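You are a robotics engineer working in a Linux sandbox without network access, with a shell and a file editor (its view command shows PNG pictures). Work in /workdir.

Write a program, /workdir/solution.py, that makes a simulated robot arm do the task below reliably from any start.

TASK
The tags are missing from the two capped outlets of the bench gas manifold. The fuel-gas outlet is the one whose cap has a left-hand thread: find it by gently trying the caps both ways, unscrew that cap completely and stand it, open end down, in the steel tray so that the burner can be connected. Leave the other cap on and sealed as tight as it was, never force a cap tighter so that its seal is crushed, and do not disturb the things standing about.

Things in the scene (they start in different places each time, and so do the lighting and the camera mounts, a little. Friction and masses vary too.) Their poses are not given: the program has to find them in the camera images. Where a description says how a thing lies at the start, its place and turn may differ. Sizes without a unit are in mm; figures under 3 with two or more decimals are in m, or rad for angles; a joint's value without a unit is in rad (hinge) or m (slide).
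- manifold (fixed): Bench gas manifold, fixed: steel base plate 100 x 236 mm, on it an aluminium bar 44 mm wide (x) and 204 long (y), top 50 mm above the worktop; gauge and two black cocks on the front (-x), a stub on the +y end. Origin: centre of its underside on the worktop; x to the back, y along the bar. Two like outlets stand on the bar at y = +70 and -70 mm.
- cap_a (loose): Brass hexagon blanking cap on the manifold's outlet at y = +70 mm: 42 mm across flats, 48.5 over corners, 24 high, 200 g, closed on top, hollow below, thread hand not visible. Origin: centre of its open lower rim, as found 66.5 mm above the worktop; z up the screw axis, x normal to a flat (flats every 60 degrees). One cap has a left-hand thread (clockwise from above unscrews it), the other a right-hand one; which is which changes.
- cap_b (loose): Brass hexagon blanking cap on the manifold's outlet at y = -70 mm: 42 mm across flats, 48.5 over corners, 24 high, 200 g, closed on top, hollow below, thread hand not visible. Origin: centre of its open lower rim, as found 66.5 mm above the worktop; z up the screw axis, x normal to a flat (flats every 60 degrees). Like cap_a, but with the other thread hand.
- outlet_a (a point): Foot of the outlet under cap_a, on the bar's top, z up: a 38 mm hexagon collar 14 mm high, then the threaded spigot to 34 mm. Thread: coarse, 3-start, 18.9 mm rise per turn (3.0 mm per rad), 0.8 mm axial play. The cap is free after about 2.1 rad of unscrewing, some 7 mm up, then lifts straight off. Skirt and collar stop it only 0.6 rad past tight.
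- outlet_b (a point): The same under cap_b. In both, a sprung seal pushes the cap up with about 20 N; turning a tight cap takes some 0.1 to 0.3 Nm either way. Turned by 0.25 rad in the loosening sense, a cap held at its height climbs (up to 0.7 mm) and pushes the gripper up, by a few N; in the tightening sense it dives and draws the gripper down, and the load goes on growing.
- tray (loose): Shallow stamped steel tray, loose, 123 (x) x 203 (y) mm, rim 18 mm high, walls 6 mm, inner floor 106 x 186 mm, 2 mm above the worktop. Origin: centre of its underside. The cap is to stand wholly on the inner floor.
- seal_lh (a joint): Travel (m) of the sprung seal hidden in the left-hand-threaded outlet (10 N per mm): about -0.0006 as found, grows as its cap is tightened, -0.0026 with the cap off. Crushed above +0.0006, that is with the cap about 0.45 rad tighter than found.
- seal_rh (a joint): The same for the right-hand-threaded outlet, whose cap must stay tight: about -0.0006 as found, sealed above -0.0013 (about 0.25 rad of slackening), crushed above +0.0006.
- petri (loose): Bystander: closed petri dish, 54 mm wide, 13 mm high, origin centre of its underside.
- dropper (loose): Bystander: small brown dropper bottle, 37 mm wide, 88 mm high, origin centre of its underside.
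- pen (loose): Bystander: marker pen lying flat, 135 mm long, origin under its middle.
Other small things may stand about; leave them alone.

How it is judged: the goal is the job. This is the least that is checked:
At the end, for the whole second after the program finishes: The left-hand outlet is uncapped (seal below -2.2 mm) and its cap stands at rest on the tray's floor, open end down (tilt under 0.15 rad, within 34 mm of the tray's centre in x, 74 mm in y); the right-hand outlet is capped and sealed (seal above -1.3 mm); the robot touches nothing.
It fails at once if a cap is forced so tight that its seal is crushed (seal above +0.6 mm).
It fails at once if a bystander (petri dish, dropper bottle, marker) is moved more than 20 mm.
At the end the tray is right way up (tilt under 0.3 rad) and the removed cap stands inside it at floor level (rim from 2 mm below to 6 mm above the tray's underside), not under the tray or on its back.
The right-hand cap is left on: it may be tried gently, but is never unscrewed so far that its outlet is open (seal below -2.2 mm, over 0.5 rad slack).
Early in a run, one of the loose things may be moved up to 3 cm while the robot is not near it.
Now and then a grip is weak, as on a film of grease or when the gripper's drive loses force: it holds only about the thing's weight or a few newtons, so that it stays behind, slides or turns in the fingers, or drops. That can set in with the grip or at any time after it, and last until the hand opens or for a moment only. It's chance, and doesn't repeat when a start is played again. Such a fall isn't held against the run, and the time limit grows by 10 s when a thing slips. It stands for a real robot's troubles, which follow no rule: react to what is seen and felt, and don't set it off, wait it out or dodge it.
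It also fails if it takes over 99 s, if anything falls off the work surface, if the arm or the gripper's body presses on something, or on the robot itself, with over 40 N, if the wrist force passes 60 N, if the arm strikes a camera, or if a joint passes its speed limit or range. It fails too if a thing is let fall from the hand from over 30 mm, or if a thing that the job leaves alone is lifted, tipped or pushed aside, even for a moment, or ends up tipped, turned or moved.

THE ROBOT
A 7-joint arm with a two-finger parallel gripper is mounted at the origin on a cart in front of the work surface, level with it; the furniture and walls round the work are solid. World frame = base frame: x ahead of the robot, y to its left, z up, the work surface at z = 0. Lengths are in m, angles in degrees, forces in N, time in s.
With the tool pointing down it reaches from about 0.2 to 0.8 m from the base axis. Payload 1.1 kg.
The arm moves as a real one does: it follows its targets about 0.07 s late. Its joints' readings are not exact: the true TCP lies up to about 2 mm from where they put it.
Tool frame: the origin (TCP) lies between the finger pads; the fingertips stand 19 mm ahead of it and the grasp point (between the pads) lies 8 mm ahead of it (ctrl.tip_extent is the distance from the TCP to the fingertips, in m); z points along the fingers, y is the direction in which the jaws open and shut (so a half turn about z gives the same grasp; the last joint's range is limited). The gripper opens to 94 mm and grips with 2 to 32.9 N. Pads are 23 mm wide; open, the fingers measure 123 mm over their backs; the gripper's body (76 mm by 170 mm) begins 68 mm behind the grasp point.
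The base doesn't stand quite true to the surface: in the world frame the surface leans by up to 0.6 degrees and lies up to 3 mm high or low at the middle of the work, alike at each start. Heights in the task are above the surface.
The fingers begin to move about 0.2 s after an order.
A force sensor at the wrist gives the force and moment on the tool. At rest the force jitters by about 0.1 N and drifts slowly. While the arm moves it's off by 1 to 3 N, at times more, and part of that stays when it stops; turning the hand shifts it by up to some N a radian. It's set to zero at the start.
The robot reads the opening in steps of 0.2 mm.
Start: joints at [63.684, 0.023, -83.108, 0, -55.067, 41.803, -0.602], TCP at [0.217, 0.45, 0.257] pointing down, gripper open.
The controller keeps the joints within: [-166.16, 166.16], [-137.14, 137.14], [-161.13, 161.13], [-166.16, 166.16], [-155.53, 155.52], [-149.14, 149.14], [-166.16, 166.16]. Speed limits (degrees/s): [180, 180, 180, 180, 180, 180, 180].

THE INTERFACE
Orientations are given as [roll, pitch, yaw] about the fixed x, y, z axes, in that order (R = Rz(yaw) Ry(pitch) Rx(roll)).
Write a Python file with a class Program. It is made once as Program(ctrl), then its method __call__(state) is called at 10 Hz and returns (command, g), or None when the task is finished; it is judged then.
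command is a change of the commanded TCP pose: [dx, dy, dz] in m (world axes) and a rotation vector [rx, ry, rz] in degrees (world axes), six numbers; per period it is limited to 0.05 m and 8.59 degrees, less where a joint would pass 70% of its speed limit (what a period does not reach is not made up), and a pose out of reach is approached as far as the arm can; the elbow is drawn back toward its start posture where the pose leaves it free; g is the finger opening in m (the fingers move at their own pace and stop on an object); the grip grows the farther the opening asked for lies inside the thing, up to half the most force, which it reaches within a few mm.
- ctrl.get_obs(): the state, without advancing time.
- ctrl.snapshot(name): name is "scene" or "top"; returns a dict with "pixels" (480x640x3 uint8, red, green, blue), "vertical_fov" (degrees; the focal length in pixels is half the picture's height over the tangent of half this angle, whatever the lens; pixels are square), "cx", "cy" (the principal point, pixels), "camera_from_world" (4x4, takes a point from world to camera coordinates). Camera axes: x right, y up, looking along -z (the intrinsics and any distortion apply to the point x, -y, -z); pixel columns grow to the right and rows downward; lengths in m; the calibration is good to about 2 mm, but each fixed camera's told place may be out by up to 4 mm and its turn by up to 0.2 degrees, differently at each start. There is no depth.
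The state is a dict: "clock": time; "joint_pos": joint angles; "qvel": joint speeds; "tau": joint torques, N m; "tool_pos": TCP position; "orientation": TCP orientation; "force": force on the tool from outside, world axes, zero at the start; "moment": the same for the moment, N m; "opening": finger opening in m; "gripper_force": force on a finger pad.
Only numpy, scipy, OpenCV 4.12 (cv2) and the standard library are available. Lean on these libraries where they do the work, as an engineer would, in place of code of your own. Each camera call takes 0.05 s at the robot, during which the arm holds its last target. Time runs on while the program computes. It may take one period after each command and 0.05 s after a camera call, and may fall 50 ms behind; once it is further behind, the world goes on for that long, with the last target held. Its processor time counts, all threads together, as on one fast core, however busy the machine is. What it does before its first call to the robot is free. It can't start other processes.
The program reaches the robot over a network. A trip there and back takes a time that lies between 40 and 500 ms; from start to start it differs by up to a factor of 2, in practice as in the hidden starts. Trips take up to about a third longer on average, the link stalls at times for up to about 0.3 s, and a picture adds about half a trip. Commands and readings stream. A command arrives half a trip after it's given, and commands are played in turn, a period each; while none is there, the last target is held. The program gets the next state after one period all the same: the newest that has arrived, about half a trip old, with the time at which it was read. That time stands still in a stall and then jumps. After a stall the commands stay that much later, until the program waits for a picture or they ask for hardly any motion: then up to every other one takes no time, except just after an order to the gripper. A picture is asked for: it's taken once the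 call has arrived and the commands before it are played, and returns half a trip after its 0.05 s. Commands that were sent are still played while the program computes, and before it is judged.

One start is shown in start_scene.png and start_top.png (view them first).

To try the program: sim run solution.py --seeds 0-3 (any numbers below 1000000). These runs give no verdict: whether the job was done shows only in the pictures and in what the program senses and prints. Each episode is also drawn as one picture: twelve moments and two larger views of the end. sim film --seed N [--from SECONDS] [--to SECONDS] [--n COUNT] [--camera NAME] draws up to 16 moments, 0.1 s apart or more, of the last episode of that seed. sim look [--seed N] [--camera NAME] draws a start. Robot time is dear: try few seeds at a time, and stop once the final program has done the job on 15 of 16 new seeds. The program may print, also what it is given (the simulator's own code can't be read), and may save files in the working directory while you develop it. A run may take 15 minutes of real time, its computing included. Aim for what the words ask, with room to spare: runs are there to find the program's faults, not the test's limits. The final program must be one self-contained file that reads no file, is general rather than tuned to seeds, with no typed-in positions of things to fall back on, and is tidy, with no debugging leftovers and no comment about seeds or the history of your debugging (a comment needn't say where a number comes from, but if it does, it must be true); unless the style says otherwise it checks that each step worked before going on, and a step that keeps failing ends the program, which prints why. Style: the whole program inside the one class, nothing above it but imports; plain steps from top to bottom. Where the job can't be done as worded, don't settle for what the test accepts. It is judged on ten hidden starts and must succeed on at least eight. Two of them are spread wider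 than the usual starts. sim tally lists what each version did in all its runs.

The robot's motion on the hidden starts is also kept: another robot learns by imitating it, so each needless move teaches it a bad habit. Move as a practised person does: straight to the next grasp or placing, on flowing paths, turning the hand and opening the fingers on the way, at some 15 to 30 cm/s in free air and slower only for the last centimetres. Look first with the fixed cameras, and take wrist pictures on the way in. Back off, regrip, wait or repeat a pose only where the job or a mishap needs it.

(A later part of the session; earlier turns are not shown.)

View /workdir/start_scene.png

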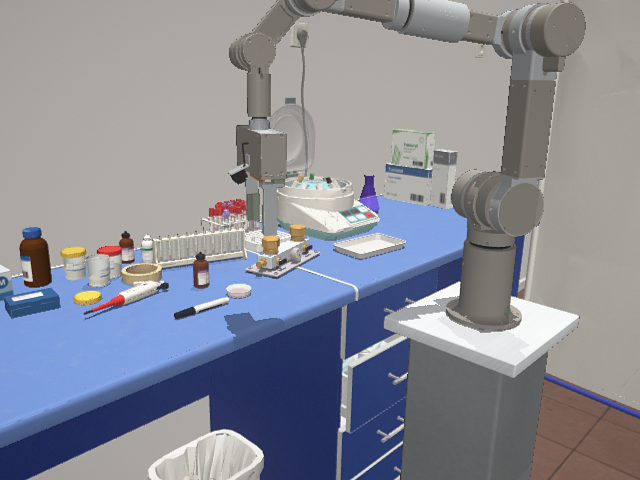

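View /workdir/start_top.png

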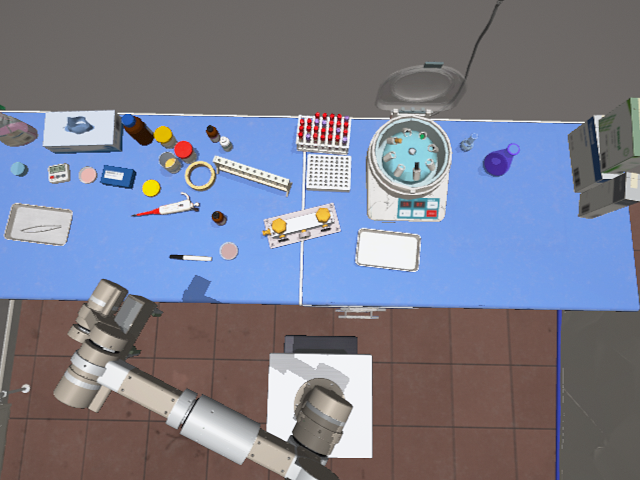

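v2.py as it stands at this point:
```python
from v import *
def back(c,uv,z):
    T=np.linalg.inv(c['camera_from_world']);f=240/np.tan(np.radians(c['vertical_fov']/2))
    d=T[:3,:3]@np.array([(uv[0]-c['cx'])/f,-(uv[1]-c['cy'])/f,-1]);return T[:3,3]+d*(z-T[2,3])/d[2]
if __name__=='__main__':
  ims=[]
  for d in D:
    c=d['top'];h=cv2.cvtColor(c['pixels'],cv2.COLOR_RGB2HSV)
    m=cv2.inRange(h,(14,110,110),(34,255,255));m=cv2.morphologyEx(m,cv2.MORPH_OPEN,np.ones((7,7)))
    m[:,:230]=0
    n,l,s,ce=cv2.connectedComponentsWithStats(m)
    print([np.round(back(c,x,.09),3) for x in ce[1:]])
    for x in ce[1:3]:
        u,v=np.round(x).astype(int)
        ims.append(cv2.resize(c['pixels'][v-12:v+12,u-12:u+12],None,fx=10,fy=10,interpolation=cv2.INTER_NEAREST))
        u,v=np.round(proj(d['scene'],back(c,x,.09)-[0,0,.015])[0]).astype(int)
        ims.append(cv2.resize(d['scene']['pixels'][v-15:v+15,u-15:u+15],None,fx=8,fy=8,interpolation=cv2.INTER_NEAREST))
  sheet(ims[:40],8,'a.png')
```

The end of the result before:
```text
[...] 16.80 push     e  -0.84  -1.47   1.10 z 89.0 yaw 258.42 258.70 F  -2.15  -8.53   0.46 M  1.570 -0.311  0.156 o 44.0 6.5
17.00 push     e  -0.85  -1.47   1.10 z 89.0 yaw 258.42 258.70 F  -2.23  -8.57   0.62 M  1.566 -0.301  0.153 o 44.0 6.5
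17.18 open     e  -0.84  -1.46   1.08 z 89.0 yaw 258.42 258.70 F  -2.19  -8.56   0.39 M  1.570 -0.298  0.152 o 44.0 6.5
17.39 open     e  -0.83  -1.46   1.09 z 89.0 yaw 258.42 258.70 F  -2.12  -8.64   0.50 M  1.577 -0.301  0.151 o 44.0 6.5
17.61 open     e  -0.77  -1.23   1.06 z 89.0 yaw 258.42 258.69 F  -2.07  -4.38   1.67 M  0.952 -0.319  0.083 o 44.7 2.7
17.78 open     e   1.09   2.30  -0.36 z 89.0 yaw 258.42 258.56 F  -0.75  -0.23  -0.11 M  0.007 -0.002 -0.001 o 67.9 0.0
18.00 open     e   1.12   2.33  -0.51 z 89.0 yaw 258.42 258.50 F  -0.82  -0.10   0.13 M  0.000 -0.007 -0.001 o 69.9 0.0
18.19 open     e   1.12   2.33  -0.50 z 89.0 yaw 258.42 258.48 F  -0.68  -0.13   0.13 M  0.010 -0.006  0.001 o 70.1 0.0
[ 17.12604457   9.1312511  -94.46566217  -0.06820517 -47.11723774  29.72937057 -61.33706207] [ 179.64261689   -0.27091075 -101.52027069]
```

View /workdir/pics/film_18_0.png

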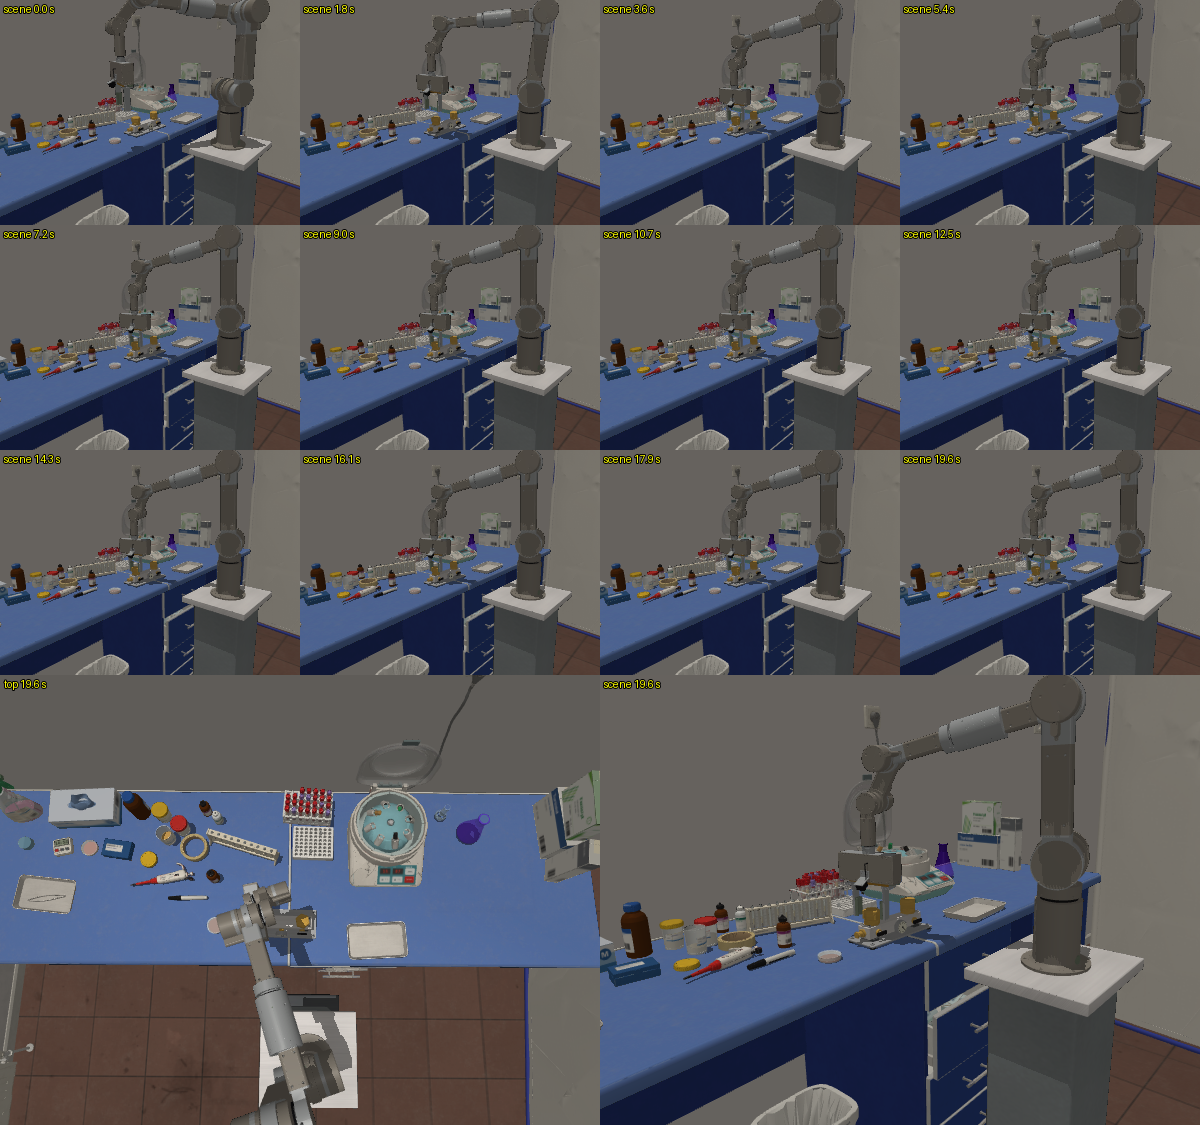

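```bash
cd /workdir; cat > v4.py <<'E'
from v2 import *
d=D[0]
a=cv2.resize(d['scene']['pixels'][100:280,190:430],None,fx=5,fy=5,interpolation=cv2.INTER_CUBIC)
b=cv2.resize(d['top']['pixels'][90:270,280:440],None,fx=5,fy=5,interpolation=cv2.INTER_CUBIC)
def dr(P,col):
    cv2.polylines(a,[((proj(d['scene'],P)-[190,100]+.5)*5).astype(np.int32)],False,col)
    cv2.polylines(b,[((proj(d['top'],P)-[280,90]+.5)*5).astype(np.int32)],False,col)
p=d['st']['tool_pos'];h=np.radians(64.3);u=np.array([np.cos(h),np.sin(h),0])
for z in (0,.03,.06,.09): dr([p+[0,0,z],p+[0,0,z]+u*.05,p+[0,0,z]+u*.05+[0,0,.004],p+[0,0,z]+u*.05,p+[0,0,z]+u*.1],(255,0,0))
t=np.linspace(0,6.3,40)
for z,c in((.12,(255,0,0)),(.15,(0,160,0))): dr(np.c_[.765+.11*np.cos(t),-.225+.11*np.sin(t),t*0+z],c)
for z in (0,.04,.08): dr([[.59,-.12,z],[.59,-.34,z]],(255,0,255))
print(back(d['top'],(368,214),.02),back(d['top'],(446,214),.02),back(d['top'],(409,150),.13))
cv2.imwrite('a.png',np.hstack([a,b])[...,::-1])
E
python3 v4.py
```

View /workdir/a.png

```text
[ 0.57613149 -0.13928257  0.02      ] [ 0.57133315 -0.39203643  0.02      ] [ 0.74899128 -0.25896238  0.13      ]
```

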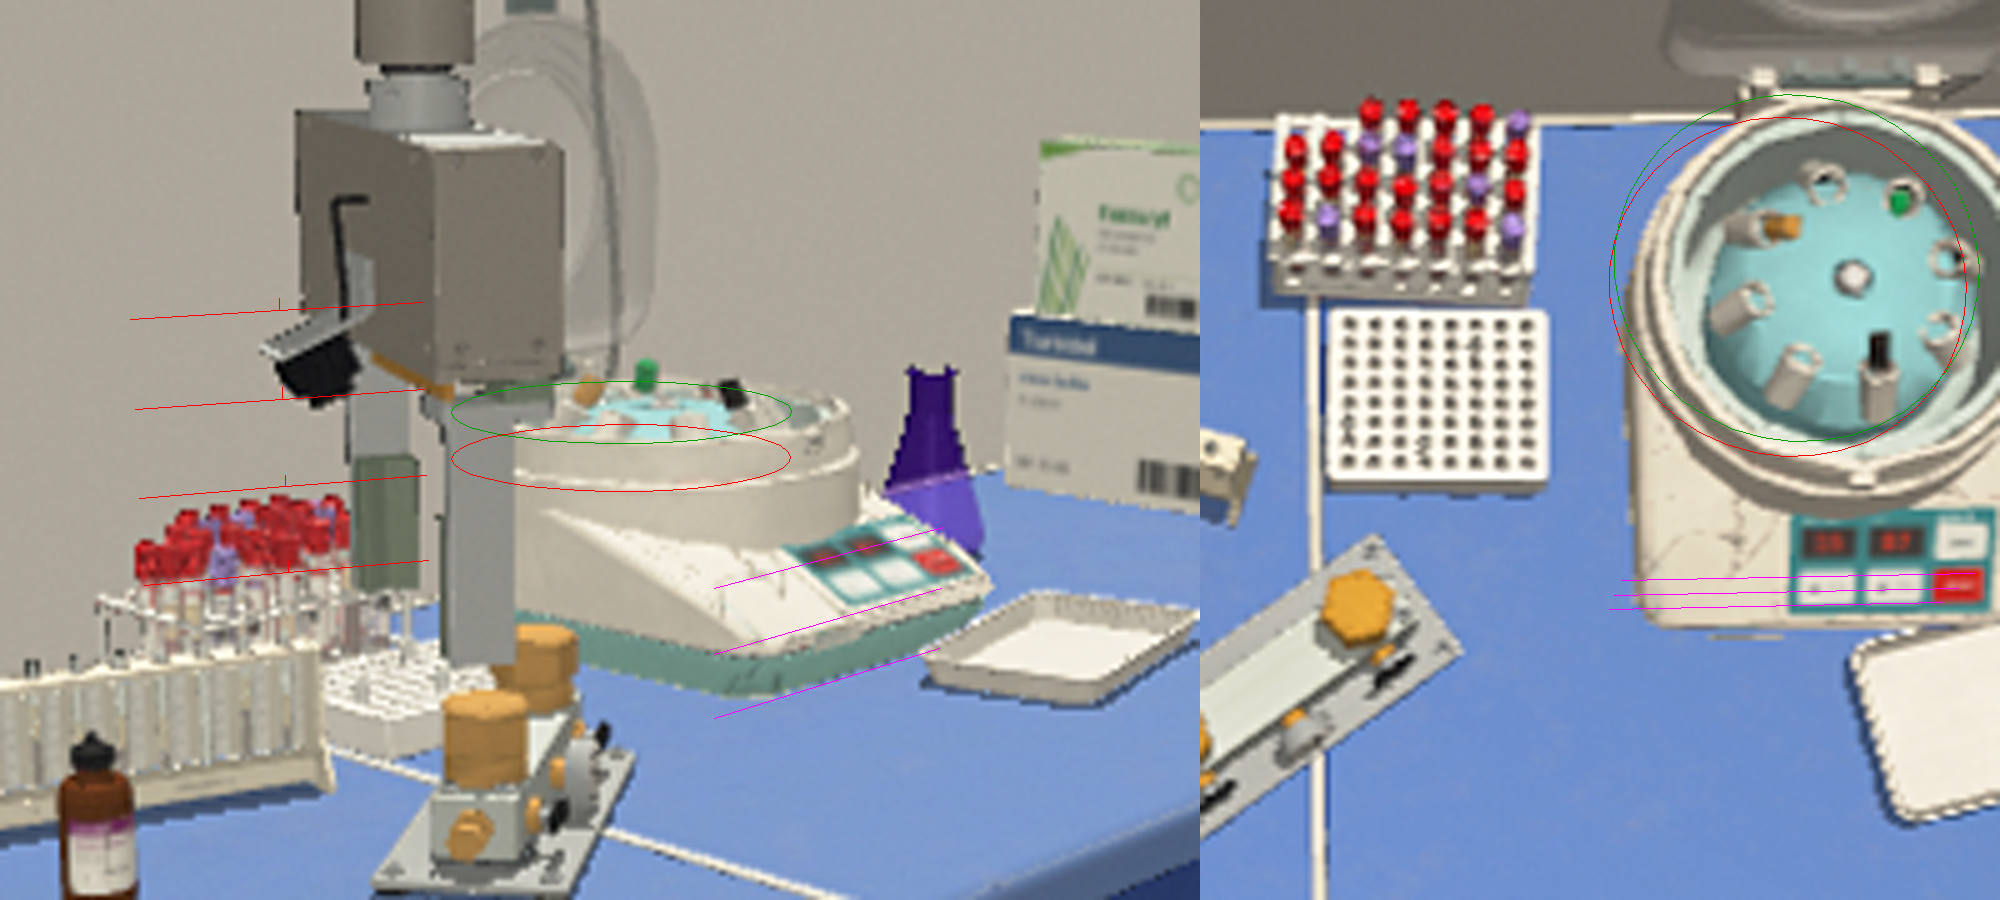

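```bash
cd /workdir; cat > solution.py <<'E'
import cv2
import numpy as np
from scipy.interpolate import BSpline
from scipy.optimize import least_squares


class Program:
    """Finds the left-hand cap by feel, unscrews it and stands it in the tray.

    A hand pose is [x, y, z, yaw] with the fingers pointing down; a cap is
    [x, y, direction of a flat's normal]. Metres and degrees throughout.
    Every step that moves the robot is a generator of 10 Hz commands.
    """

    PERIOD = 0.1
    SPEED = 0.28            # in free air
    CAP_FLATS = 0.042
    CAP_HEIGHT = 0.024
    CAP_RIM = 0.0665        # height of a tight cap's lower rim
    CAP_SPACING = 0.140
    RISE = 0.0189 / 360     # of the thread, per degree
    TRAY_SIZE = (0.123, 0.203)
    TRAY_RIM = 0.018
    TRAY_FLOOR = 0.002
    HOLD = 0.0225           # TCP above the rim of a held cap: the fingertips stay above the rim
    WIDE, AJAR, SHUT = 0.070, 0.056, 0.030
    FIRM = 12.0             # least pad force of a sound grip
    TRY_TURN = 9.0          # well short of both unsealing (14) and crushing (26)
    FREE_TURN = 138.0       # the thread lets go at about 120
    TRIES = 4

    def __init__(self, ctrl):
        self.ctrl = ctrl
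        self.state = None
        self.target = None          # commanded hand pose
        self.opening = self.WIDE    # commanded finger opening
        self.bias = np.zeros(2)     # where things are felt minus where they are seen
        self.steps = self.run()

    def __call__(self, state):
        self.state = state
        try:
            return next(self.steps, None)
        except RuntimeError as reason:
            print("Stopped:", reason)
            return None

    # ---------------------------------------------------------------- the job

    def run(self):
        self.target = self.hand()
        first_shot = self.ctrl.snapshot("top")
        caps = self.find_caps(first_shot)
        tray = self.find_tray(first_shot)

        # Try the caps in turn until one answers like a left-hand thread.
        for cap in caps:
            yield from self.reach_cap(cap, self.CAP_RIM)
            if (yield from self.is_left_handed()):
                break
            yield from self.leave_as_found()
        else:
            raise RuntimeError("both caps felt right-handed")

        yield from self.unscrew(self.FREE_TURN)
        tray = self.find_tray(self.ctrl.snapshot("top"), near=tray)
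        yield from self.carry_to(tray)
        yield from self.set_down()
        yield from self.withdraw()
        self.last = self.ctrl.snapshot("top")

    def reach_cap(self, cap, rim):
        """Come down over a cap with the jaws square to the nearest pair of flats."""
        self.seen_axis = cap[:2]
        self.axis = cap[:2] + self.bias
        self.touches = []
        self.grip_yaw = self.target[3] + self.wrap(cap[2] + 90 - self.target[3], 60)
        self.grip_z = rim + self.HOLD
        self.opening = self.WIDE
        grasp = np.array([*self.axis, self.grip_z, self.grip_yaw])
        yield from self.travel(self.arch(grasp, self.CAP_RIM + self.HOLD + 0.055))

    def grip(self):
        """Shut the jaws on the cap and centre the hand on it; grip afresh if the hold is poor."""
        for _ in range(self.TRIES):
            self.opening = self.SHUT
            before = np.inf
            for _ in range(25):
                yield self.command(self.target)
                width = self.state["opening"]
                if width > self.AJAR - 0.004:
                    self.rest_force = self.state["force"]
                elif self.state["gripper_force"] > 1 and before - width < 0.0005:
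                    break
                before = width
            if width < self.CAP_FLATS - 0.005:
                raise RuntimeError("the jaws found no cap")

            # The cap has drawn the yielding arm towards itself: move the target there too.
            jaw = self.jaw(self.target[3])
            shift = jaw @ (self.hand() - self.target)[:2]
            push = jaw @ (self.state["force"] - self.rest_force)[:2]
            if abs(push) > 10:
                shift += np.sign(push) * max(width - self.CAP_FLATS, 0) / 2
            yield self.command(self.target + [*(jaw * shift), 0, 0])
            for _ in range(8):
                if self.sound_grip():
                    return
                if self.state["gripper_force"] < self.FIRM and abs(push) < 10:
                    break
                yield self.command(self.target)
            print("Poor grip, gripping again.")
            yield from self.let_go(self.AJAR)
        raise RuntimeError("no firm grip on the cap")

    def is_left_handed(self):
        """Turn the cap a little each way, at one height, and feel which way it climbs."""
        for _ in range(self.TRIES):
            yield from self.grip()
            held_ccw, lift_ccw, drag_ccw = yield from self.turn_to(self.grip_yaw + self.TRY_TURN)
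            held_cw, lift_cw, drag_cw = yield from self.turn_to(self.grip_yaw - self.TRY_TURN)
            climb = lift_cw - lift_ccw      # > 0: it pushes the hand up when turned clockwise
            ease = drag_ccw - drag_cw       # > 0: it turns more easily clockwise
            print(f"Turned clockwise, the cap lifts {climb:+.1f} N more and drags {-ease:+.2f} Nm more.")
            if held_ccw and held_cw and abs(climb) > 2 and climb * ease > 0:
                return climb > 0
            yield from self.turn_to(self.grip_yaw)
            yield from self.let_go(self.AJAR)
        raise RuntimeError("could not tell the hand of the thread")

    def leave_as_found(self):
        """Turn the cap back to the angle it was found at and let go of it."""
        yield from self.turn_to(self.grip_yaw)
        if not self.sound_grip():
            yield from self.let_go(self.AJAR)
            yield from self.grip()          # firm jaws square the cap up with the hand
        yield from self.let_go(self.WIDE)

    def turn_to(self, yaw):
        """Turn the held cap gently. Returns: grip stayed sound, upward push, resisting torque."""
        start = self.target[3]
        count = int(np.ceil(abs(yaw - start) / 3)) + 1
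        sound, drags = True, []
        for i in range(1, count + 20):
            share = min(i / count, 1)
            yield self.command(self.turned(start + (yaw - start) * share ** 2 * (3 - 2 * share)))
            sound = self.feel_axis() and sound
            left = abs(self.hand()[3] - yaw)
            if left < self.TRY_TURN / 2:
                drags.append(-np.sign(yaw - start) * self.state["moment"][2])
            if i >= count and left < 0.6:
                break
        # A cap that climbs pushes on the hand, and raises it as far as the arm yields.
        lift = self.state["force"][2] + 5000 * self.state["tool_pos"][2]
        return sound, lift, np.mean(drags or [0])

    def unscrew(self, turn):
        """Turn clockwise about the outlet's axis, rising with the thread."""
        end = self.grip_yaw - turn
        for _ in range(self.TRIES):
            rate, sound_pose = 0.0, self.target
            while self.target[3] > end + 0.01:
                left = self.target[3] - end
                rate = min(rate + 2, 7, 1 + left / 2, left)
                pose = self.turned(self.target[3] - rate)
                push = self.state["force"][2] - self.rest_force[2]
                pose[2] += self.RISE * rate + 1e-5 * push
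                yield self.command(pose)
                if self.feel_axis():
                    sound_pose = self.hand()
                elif self.state["opening"] > self.CAP_FLATS + 0.0015 or self.state["gripper_force"] < self.FIRM:
                    break
            else:
                return
            print("The grip gave way while unscrewing, gripping again.")
            yield from self.let_go(self.AJAR + 0.004)
            yield from self.travel([sound_pose])
            yield from self.grip()
        raise RuntimeError("the cap keeps slipping in the jaws")

    def carry_to(self, tray):
        """Lift the cap straight off and bring it to just above the middle of the tray."""
        across = self.wrap(tray[2] - self.target[3], 180)
        yaw = self.target[3] + across - np.clip(across, -30, 30)
        goal = np.array([*(tray[:2] + self.bias), self.TRAY_FLOOR + self.HOLD + 0.006, yaw])
        yield from self.travel(self.arch(goal, self.CAP_RIM + self.HOLD + 0.055))

    def set_down(self):
        for _ in range(14):
            yield self.command(self.target - [0, 0, 0.0007, 0])
        for _ in range(8):
            yield self.command(self.target)
        yield from self.let_go(self.AJAR)

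    def withdraw(self):
        up = self.target + [0, 0, 0.06, 0]
        yield from self.travel([up - [0, 0, 0.04, 0], up, up + [-0.08, 0, 0.07, 0]])

    # ---------------------------------------------------------- feel and grip

    def hand(self):
        """Measured hand pose, its yaw taken between 0 and 360."""
        return np.array([*self.state["tool_pos"], self.state["orientation"][2] % 360])

    def sound_grip(self):
        """Both pads press hard and lie flat on the cap."""
        flat = abs(self.state["opening"] - self.CAP_FLATS) < 0.0007
        return flat and self.state["gripper_force"] > self.FIRM

    def feel_axis(self):
        """Refine the screw axis: in a sound grip it lies midway between the pads at every yaw."""
        if not self.sound_grip():
            return False
        self.touches.append(self.hand())
        touches = np.array(self.touches)
        jaws = self.jaw(touches[:, 3])
        offsets = np.sum(jaws * (touches[:, :2] - self.axis), axis=1)
        self.axis = self.axis + np.linalg.solve(jaws.T @ jaws + 0.1 * np.eye(2), jaws.T @ offsets)
        self.bias = self.axis - self.seen_axis
        return True

    def turned(self, yaw):
        """The hand pose that holds the cap on its axis at another yaw."""
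        hand = self.hand()
        along_flat = self.jaw(hand[3] + 90) @ (hand[:2] - self.axis)
        xy = self.axis + along_flat * self.jaw(yaw + 90) if self.touches else self.target[:2]
        return np.array([*xy, self.target[2], yaw])

    def let_go(self, width):
        self.opening = width
        for _ in range(20):
            yield self.command(self.target)
            if self.state["opening"] > self.AJAR - 0.004:
                return
        raise RuntimeError("the jaws do not open")

    # ----------------------------------------------------------------- motion

    def command(self, pose):
        change = pose - self.target
        self.target = np.array(pose)
        return [*change[:3], 0.0, 0.0, change[3]], self.opening

    def arch(self, goal, height):
        """Control points that rise straight, cross at a height and come straight down on the goal."""
        def above(pose, z):
            return np.array([pose[0], pose[1], z, pose[3]])
        rise = [above(self.target, max(height - 0.04, self.target[2] + 0.002)), above(self.target, height)]
        descent = [above(goal, height), above(goal, max(height - 0.04, goal[2] + 0.002)), goal]
        return (rise if self.target[2] < height else []) + descent

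    def travel(self, points):
        """Flow along the spline of these control points, slowing for the last centimetres."""
        points = np.array([self.target, *points])
        degree = min(2, len(points) - 1)
        knots = np.r_[[0] * degree, np.linspace(0, 1, len(points) - degree + 1), [1] * degree]
        path = BSpline(knots, points, degree)(np.linspace(0, 1, 300))
        # A degree of yaw counts as 3.5 mm of way, which keeps the wrist under its speed limit.
        legs = np.diff(path, axis=0)
        way = np.r_[0, np.cumsum(np.maximum(np.linalg.norm(legs[:, :3], axis=1), 0.0035 * abs(legs[:, 3])))]
        done = speed = 0.0
        while done < way[-1]:
            speed = min(speed + 0.05, self.SPEED, 0.025 + 3 * (way[-1] - done))
            done += speed * self.PERIOD
            yield self.command(np.array([np.interp(done, way, part) for part in path.T]))

    @staticmethod
    def jaw(yaw):
        """Direction in which the jaws shut."""
        return np.stack([np.sin(np.radians(yaw)), -np.cos(np.radians(yaw))], axis=-1)

    @staticmethod
    def wrap(angle, period):
        return (angle + period / 2) % period - period / 2

    # ----------------------------------------------------------------- vision

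    @staticmethod
    def project(shot, points):
        pose = shot["camera_from_world"]
        local = np.asarray(points) @ pose[:3, :3].T + pose[:3, 3]
        focal = shot["pixels"].shape[0] / 2 / np.tan(np.radians(shot["vertical_fov"] / 2))
        return [shot["cx"], shot["cy"]] + focal * local[..., :2] * [1, -1] / -local[..., 2:]

    def plan_view(self, shot, z, step, low=(0.2, -0.7), high=(0.8, 0.7)):
        """The picture redrawn on the level plane at z (by default all within reach), and each cell's x, y."""
        grid = np.stack(np.meshgrid(np.arange(low[0], high[0], step), np.arange(low[1], high[1], step),
                                    [z], indexing="ij"), axis=-1)[:, :, 0]
        where = self.project(shot, grid).astype(np.float32)
        return cv2.remap(shot["pixels"], where, None, cv2.INTER_LINEAR), grid[..., :2]

    def brass_spots(self, shot, z):
        """Centres of the brass-coloured patches that are about as large as a cap at height z."""
        view, grid = self.plan_view(shot, z, 0.002)
        brass = cv2.inRange(cv2.cvtColor(view, cv2.COLOR_RGB2HSV), (12, 95, 80), (36, 255, 255))
        brass = cv2.morphologyEx(brass, cv2.MORPH_OPEN, cv2.getStructuringElement(cv2.MORPH_ELLIPSE, (13, 13)))
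        count, labels, stats, _ = cv2.connectedComponentsWithStats(brass)
        return [grid[labels == i].mean(axis=0) for i in range(1, count) if 200 < stats[i, cv2.CC_STAT_AREA] < 650]

    def fit_cap(self, shot, xy, rim):
        """Fit a hexagonal prism to the brass colour round xy. Returns the cap, its radius and the misfit."""
        top = rim + self.CAP_HEIGHT - 0.002     # the flats end under a chamfer
        centre = self.project(shot, [*xy, top])
        cells = np.mgrid[-11:12, -11:12].reshape(2, -1).T + np.round(centre).astype(int)
        cells = cells[np.linalg.norm(cells - centre, axis=1) < 10.5]
        rgb = shot["pixels"][cells[:, 1], cells[:, 0]].astype(float)
        brass = np.maximum(rgb[:, 0] - rgb[:, 2], 0)

        def cover(x, y, angle, radius, z):
            turns = np.radians(angle + np.arange(30, 390, 60))
            corners = self.project(shot, np.c_[x + radius * np.cos(turns), y + radius * np.sin(turns), [z] * 6])
            edges = np.roll(corners, -1, axis=0) - corners
            normals = edges[:, ::-1] * [1, -1] / np.linalg.norm(edges, axis=1)[:, None]
            depth = (cells @ normals.T - np.sum(corners * normals, axis=1)).min(axis=1)
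            return 0.5 + 0.5 * np.tanh(depth / 0.56)

        def misfit(shape):
            face = cover(*shape, top)
            side = np.maximum(face, cover(*shape, rim)) - face
            shades = np.c_[face, face[:, None] * (cells - centre), side, 1 - face - side]
            return shades @ np.linalg.lstsq(shades, brass, rcond=None)[0] - brass

        fits = [least_squares(misfit, [*xy, angle, 0.024], x_scale=[0.001, 0.001, 3, 0.001],
                              loss="soft_l1", f_scale=15, max_nfev=10, ftol=1e-3) for angle in (0, 20, 40)]
        best = min(fits, key=lambda fit: fit.cost)
        return best.x[:3], best.x[3], np.std(best.fun) / np.percentile(brass, 90)

    def find_caps(self, shot):
        """The two caps, the one nearer the hand first: brass hexagons the outlets' spacing apart."""
        spots = self.brass_spots(shot, self.CAP_RIM + self.CAP_HEIGHT)
        pairs = [(a, b) for i, a in enumerate(spots) for b in spots[:i]
                 if abs(np.linalg.norm(a - b) - self.CAP_SPACING) < 0.008]
        best, caps = np.inf, None
        for pair in pairs:
            (a, radius_a, _), (b, radius_b, _) = (self.fit_cap(shot, xy, self.CAP_RIM) for xy in pair)
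            error = (abs(np.linalg.norm(a[:2] - b[:2]) - self.CAP_SPACING)
                     + abs(radius_a - 0.024) + abs(radius_b - 0.024))
            if error < best:
                best, caps = error, [a, b]
        if best > 0.008:
            raise RuntimeError("the two caps are not to be seen")
        return sorted(caps, key=lambda cap: np.linalg.norm(cap[:2] - self.target[:2]))

    def find_tray(self, shot, near=None):
        """The tray's x, y and yaw: a plain colourless rectangle of its size with blue worktop round it."""
        step = 0.004
        if near is None:
            view, grid = self.plan_view(shot, self.TRAY_RIM, step)
            angles = np.arange(-90, 90, 5)
        else:
            view, grid = self.plan_view(shot, self.TRAY_RIM, step, near[:2] - 0.19, near[:2] + 0.19)
            angles = near[2] + np.arange(-20, 21, 5)
        view = view.astype(np.float32)
        blue = np.clip((view[..., 2] - view[..., 0]) / (view[..., 2] + 1) / 0.15 - 1, 0, 1)
        grey = view.mean(axis=2)
        rough = np.clip(abs(cv2.Laplacian(grey, cv2.CV_32F)) / (grey + 1) * 10, 0, 1)
        cells = np.moveaxis(np.mgrid[-33:34, -33:34], 0, -1) * step
        best, tray = -np.inf, None
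        for angle in angles:
            local = np.stack([cells @ self.jaw(angle + 90), cells @ self.jaw(angle)], axis=-1)
            outside = (abs(local) - np.divide(self.TRAY_SIZE, 2)).max(axis=-1)
            floor, wall, around = (((outside > a) & (outside <= b)).astype(np.float32)
                                   for a, b in ((-1, -0.016), (-0.012, 0), (0, 0.012)))
            score = (cv2.filter2D(blue, -1, around / around.sum() - wall / wall.sum())
                     - cv2.filter2D(np.maximum(blue, rough), -1, floor / floor.sum()))[33:-33, 33:-33]
            if score.max() > best:
                best = score.max()
                tray = np.array([*grid[33:-33, 33:-33].reshape(-1, 2)[score.argmax()], angle])
        self.tray_score = best
        if best > 0.3:
            return tray
        if near is None:
            raise RuntimeError("the tray is not to be seen")
        return near
E
cat > v5.py <<'E'
from v2 import *
from solution import Program
import time
P=Program(None);P.target=np.array([.2,.45,.25,244]);ims=[]
for d in D:
    c=d['top'];t=time.time();caps=P.find_caps(c);t1=time.time();tr=P.find_tray(c)
    print(np.round(caps,3).tolist(),np.round(tr,3),'%.2f'%P.tray_score,'%.2f %.2f'%(t1-t,time.time()-t1),len(P.brass_spots(c,.09)),[round(P.fit_cap(c,k[:2],.0665)[2],2) for k in caps])
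    im=cv2.resize(c['pixels'],None,fx=2,fy=2)
    q=[[*(tr[:2]+a*.0615*P.jaw(tr[2]+90)+b*.1015*P.jaw(tr[2])),.018] for a,b in((1,1),(1,-1),(-1,-1),(-1,1))]
    cv2.polylines(im,[(proj(c,q)*2+.5).astype(np.int32)],True,(255,0,0));ims.append(im[360:620,600:1040])
sheet(ims,4,'a.png')
E
python3 v5.py
```

View /workdir/a.png

```text
[[0.496, 0.158, 48.038], [0.576, 0.043, 16.707]] [ 0.52  -0.384 15.   ] 0.64 0.46 0.84 3 [np.float64(0.06), np.float64(0.07)]
[[0.45, 0.162, 11.789], [0.447, 0.022, 40.55]] [ 0.388 -0.216  5.   ] 0.77 0.44 0.82 3 [np.float64(0.14), np.float64(0.11)]
[[0.54, 0.151, 22.243], [0.561, 0.013, -9.433]] [ 0.412 -0.28  10.   ] 0.78 0.31 0.83 3 [np.float64(0.1), np.float64(0.06)]
[[0.522, 0.081, 39.225], [0.445, -0.037, 8.849]] [ 0.396 -0.372 -5.   ] 0.79 0.36 0.85 3 [np.float64(0.19), np.float64(0.13)]
[[0.587, 0.106, -9.416], [0.535, -0.024, 20.176]] [ 0.456 -0.384  0.   ] 0.84 0.47 0.81 3 [np.float64(0.14), np.float64(0.08)]
[[0.493, 0.103, 11.773], [0.49, -0.036, 39.688]] [ 0.456 -0.292  5.   ] 0.83 0.35 0.75 3 [np.float64(0.15), np.float64(0.11)]
[[0.453, 0.03, 14.652], [0.458, -0.11, -15.4]] [ 0.428 -0.32  10.   ] 0.73 0.26 0.73 3 [np.float64(0.09), np.float64(0.07)]
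[[0.551, 0.16, 16.226], [0.559, 0.02, 45.351]] [  0.42   -0.284 -15.   ] 0.76 0.29 0.71 3 [np.float64(0.1), np.float64(0.08)]
[[0.452, 0.14, -17.176], [0.522, 0.019, 11.304]] [ 0.492 -0.276 10.   ] 0.79 0.37 0.92 3 [np.float64(0.08), np.float64(0.07)]
[[0.508, 0.225, 24.56], [0.537, 0.088, 54.83]] [  0.436  -0.376 -15.   ] 0.81 0.46 0.76 3 [np.float64(0.11), np.float64(0.1)]
[[0.563, -0.017, 43.468], [0.494, -0.139, 12.383]] [ 0.5   -0.396  0.   ] 0.72 0.31 0.71 3 [np.float64(0.14), np.float64(0.09)]
[[0.474, 0.101, 7.908], [0.459, -0.038, -24.297]] [ 0.492 -0.352 -5.   ] 0.68 0.28 0.77 3 [np.float64(0.12), np.float64(0.06)]
[[0.514, 0.21, 7.277], [0.497, 0.07, -25.62]] [  0.48  -0.34 -15.  ] 0.77 0.44 0.83 3 [np.float64(0.18), np.float64(0.12)]
[[0.469, 0.178, 15.86], [0.477, 0.038, 44.62]] [ 0.432 -0.284  5.   ] 0.79 0.31 0.72 3 [np.float64(0.14), np.float64(0.09)]
[[0.468, 0.125, 44.729], [0.541, 0.005, 12.167]] [ 0.476 -0.416  5.   ] 0.81 0.38 0.79 3 [np.float64(0.07), np.float64(0.07)]
[[0.538, 0.031, -11.634], [0.484, -0.098, 17.679]] [ 0.42  -0.372 10.   ] 0.74 0.37 0.80 3 [np.float64(0.13), np.float64(0.06)]
```

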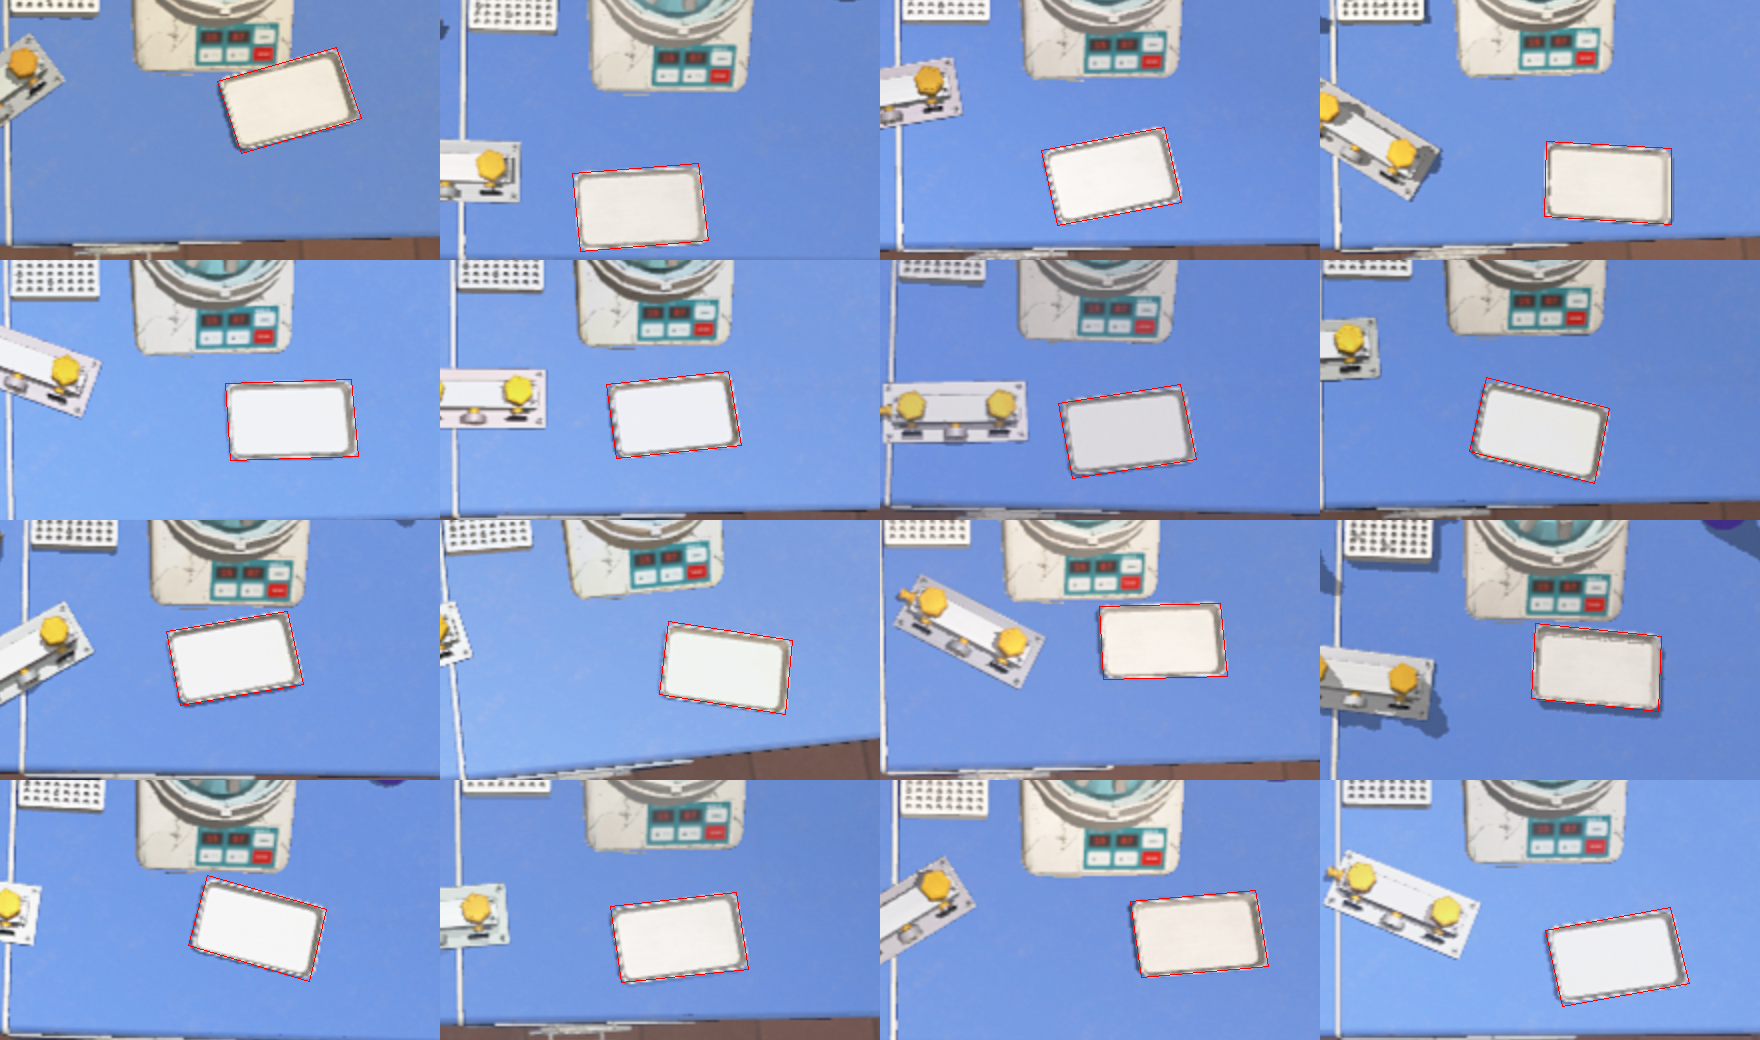

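```bash
cd /workdir; cat > wrap.txt <<'E'

import pickle, time
Base = Program
class Spy:
    def __init__(s, c): s.c=c; s.shots=[]
    def snapshot(s, n):
        r=s.c.snapshot(n); s.shots.append((n,r)); return r
class Program(Base):
    def __init__(s, c):
        s.log=[]; super().__init__(Spy(c))
    def __call__(s, st):
        r=super().__call__(st)
        g=s.steps; tags=[]
        while g is not None and hasattr(g,'gi_code'):
            tags.append(g.gi_code.co_name); g=g.gi_yieldfrom
        s.log.append(dict(st,cmd=s.target.copy(),g=s.opening,tag='/'.join(t[:7] for t in tags[1:]),bias=s.bias.copy()))
        if r is None:
            fn='/workdir/logs/e_%d.pkl'%(time.time()*100); print(fn, 'bias', s.bias*1e3)
            pickle.dump((s.log,s.ctrl.shots),open(fn,'wb'))
        return r
    def find_tray(s,*a,**k):
        r=super().find_tray(*a,**k); print('tray',s.state['clock'],r); return r
E
cat > pl.py <<'E'
import pickle,glob,sys,numpy as np
np.set_printoptions(suppress=True,linewidth=200)
L,S=pickle.load(open(glob.glob('logs/e_*%s.pkl'%sys.argv[1])[0],'rb'))
a,b=(float(sys.argv[3]),float(sys.argv[4])) if len(sys.argv)>3 else (0,200)
for i,l in enumerate(L[::int(sys.argv[2])]):
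    if not a<=l['clock']<=b: continue
    y=np.radians(l['orientation'][2]);M=np.array([[np.cos(y),np.sin(y),0],[np.sin(y),-np.cos(y),0],[0,0,1]])
    print('%5.2f %-15s'%(l['clock'],l['tag'][-15:]),'e %5.1f %5.1f'%tuple(M@(l['tool_pos']-l['cmd'][:3])*1e3)[:2],'z %.1f %.1f yaw %.1f %.1f'%(l['cmd'][2]*1e3,l['tool_pos'][2]*1e3,l['cmd'][3],l['orientation'][2]%360),'F %5.1f %5.1f %5.1f'%tuple(M@l['force']),'Mz %5.2f'%l['moment'][2],'o %.1f %.1f'%(l['opening']*1e3,l['gripper_force']),'b %.1f %.1f'%tuple(l['bias']*1e3))
E
cat solution.py wrap.txt > dev.py; sim run dev.py --seeds 0-3
```

```text
seed 0: ran (20.12 s, 0.18 s of it while the program computed)
  peaks (forces smoothed over 0.04 s; joint_speed as a share of its limit): {'wrist_N': 20.93, 'joint_speed': 0.51}
  printed:
    tray 0.0 [ 0.388 -0.216  5.   ]
    Turned clockwise, the cap lifts -9.9 N more and drags +0.13 Nm more.
    Turned clockwise, the cap lifts +12.9 N more and drags -0.13 Nm more.
    tray 12.1583 [ 0.39  -0.234  5.   ]
    /workdir/logs/e_179921732600.pkl bias [-1.19097214  0.6692506 ]
seed 1: ran (21.1 s, 0.2 s of it while the program computed)
  peaks (forces smoothed over 0.04 s; joint_speed as a share of its limit): {'wrist_N': 19.03, 'joint_speed': 0.46}
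  printed:
    tray 0.0 [ 0.52  -0.384 15.   ]
    Turned clockwise, the cap lifts -4.9 N more and drags +0.07 Nm more.
    Turned clockwise, the cap lifts +7.5 N more and drags -0.08 Nm more.
    tray 12.5 [ 0.542 -0.394 15.   ]
    /workdir/logs/e_179921731962.pkl bias [ 4.22772285 -3.67871112]
seed 2: ran (21.52 s, 0.18 s of it while the program computed)
  peaks (forces smoothed over 0.04 s; joint_speed as a share of its limit): {'wrist_N': 14.51, 'joint_speed': 0.49}
  printed:
    tray 0.0 [ 0.396 -0.372 -5.   ]
    Turned clockwise, the cap lifts -8.6 N more and drags +0.11 Nm more.
    Turned clockwise, the cap lifts +2.9 N more and drags -0.17 Nm more.
    tray 13.125 [ 0.41  -0.362 -5.   ]
    /workdir/logs/e_179921732807.pkl bias [-1.92539328 -0.12988161]
seed 3: ran (20.17 s, 0.2 s of it while the program computed)
  peaks (forces smoothed over 0.04 s; joint_speed as a share of its limit): {'wrist_N': 21.48, 'joint_speed': 0.48}
  printed:
    tray 0.0 [ 0.412 -0.28  10.   ]
    Turned clockwise, the cap lifts -6.1 N more and drags +0.15 Nm more.
    Turned clockwise, the cap lifts +12.1 N more and drags -0.12 Nm more.
    tray 12.0417 [ 0.434 -0.29  10.   ]
    /workdir/logs/e_179921732603.pkl bias [1.63932012 3.77187605]
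seed 0 drawn, picture: /workdir/pics/film_22_0.png
seed 1 drawn, picture: /workdir/pics/film_22_1.png
seed 2 drawn, picture: /workdir/pics/film_22_2.png
seed 3 drawn, picture: /workdir/pics/film_22_3.png
4 run
```

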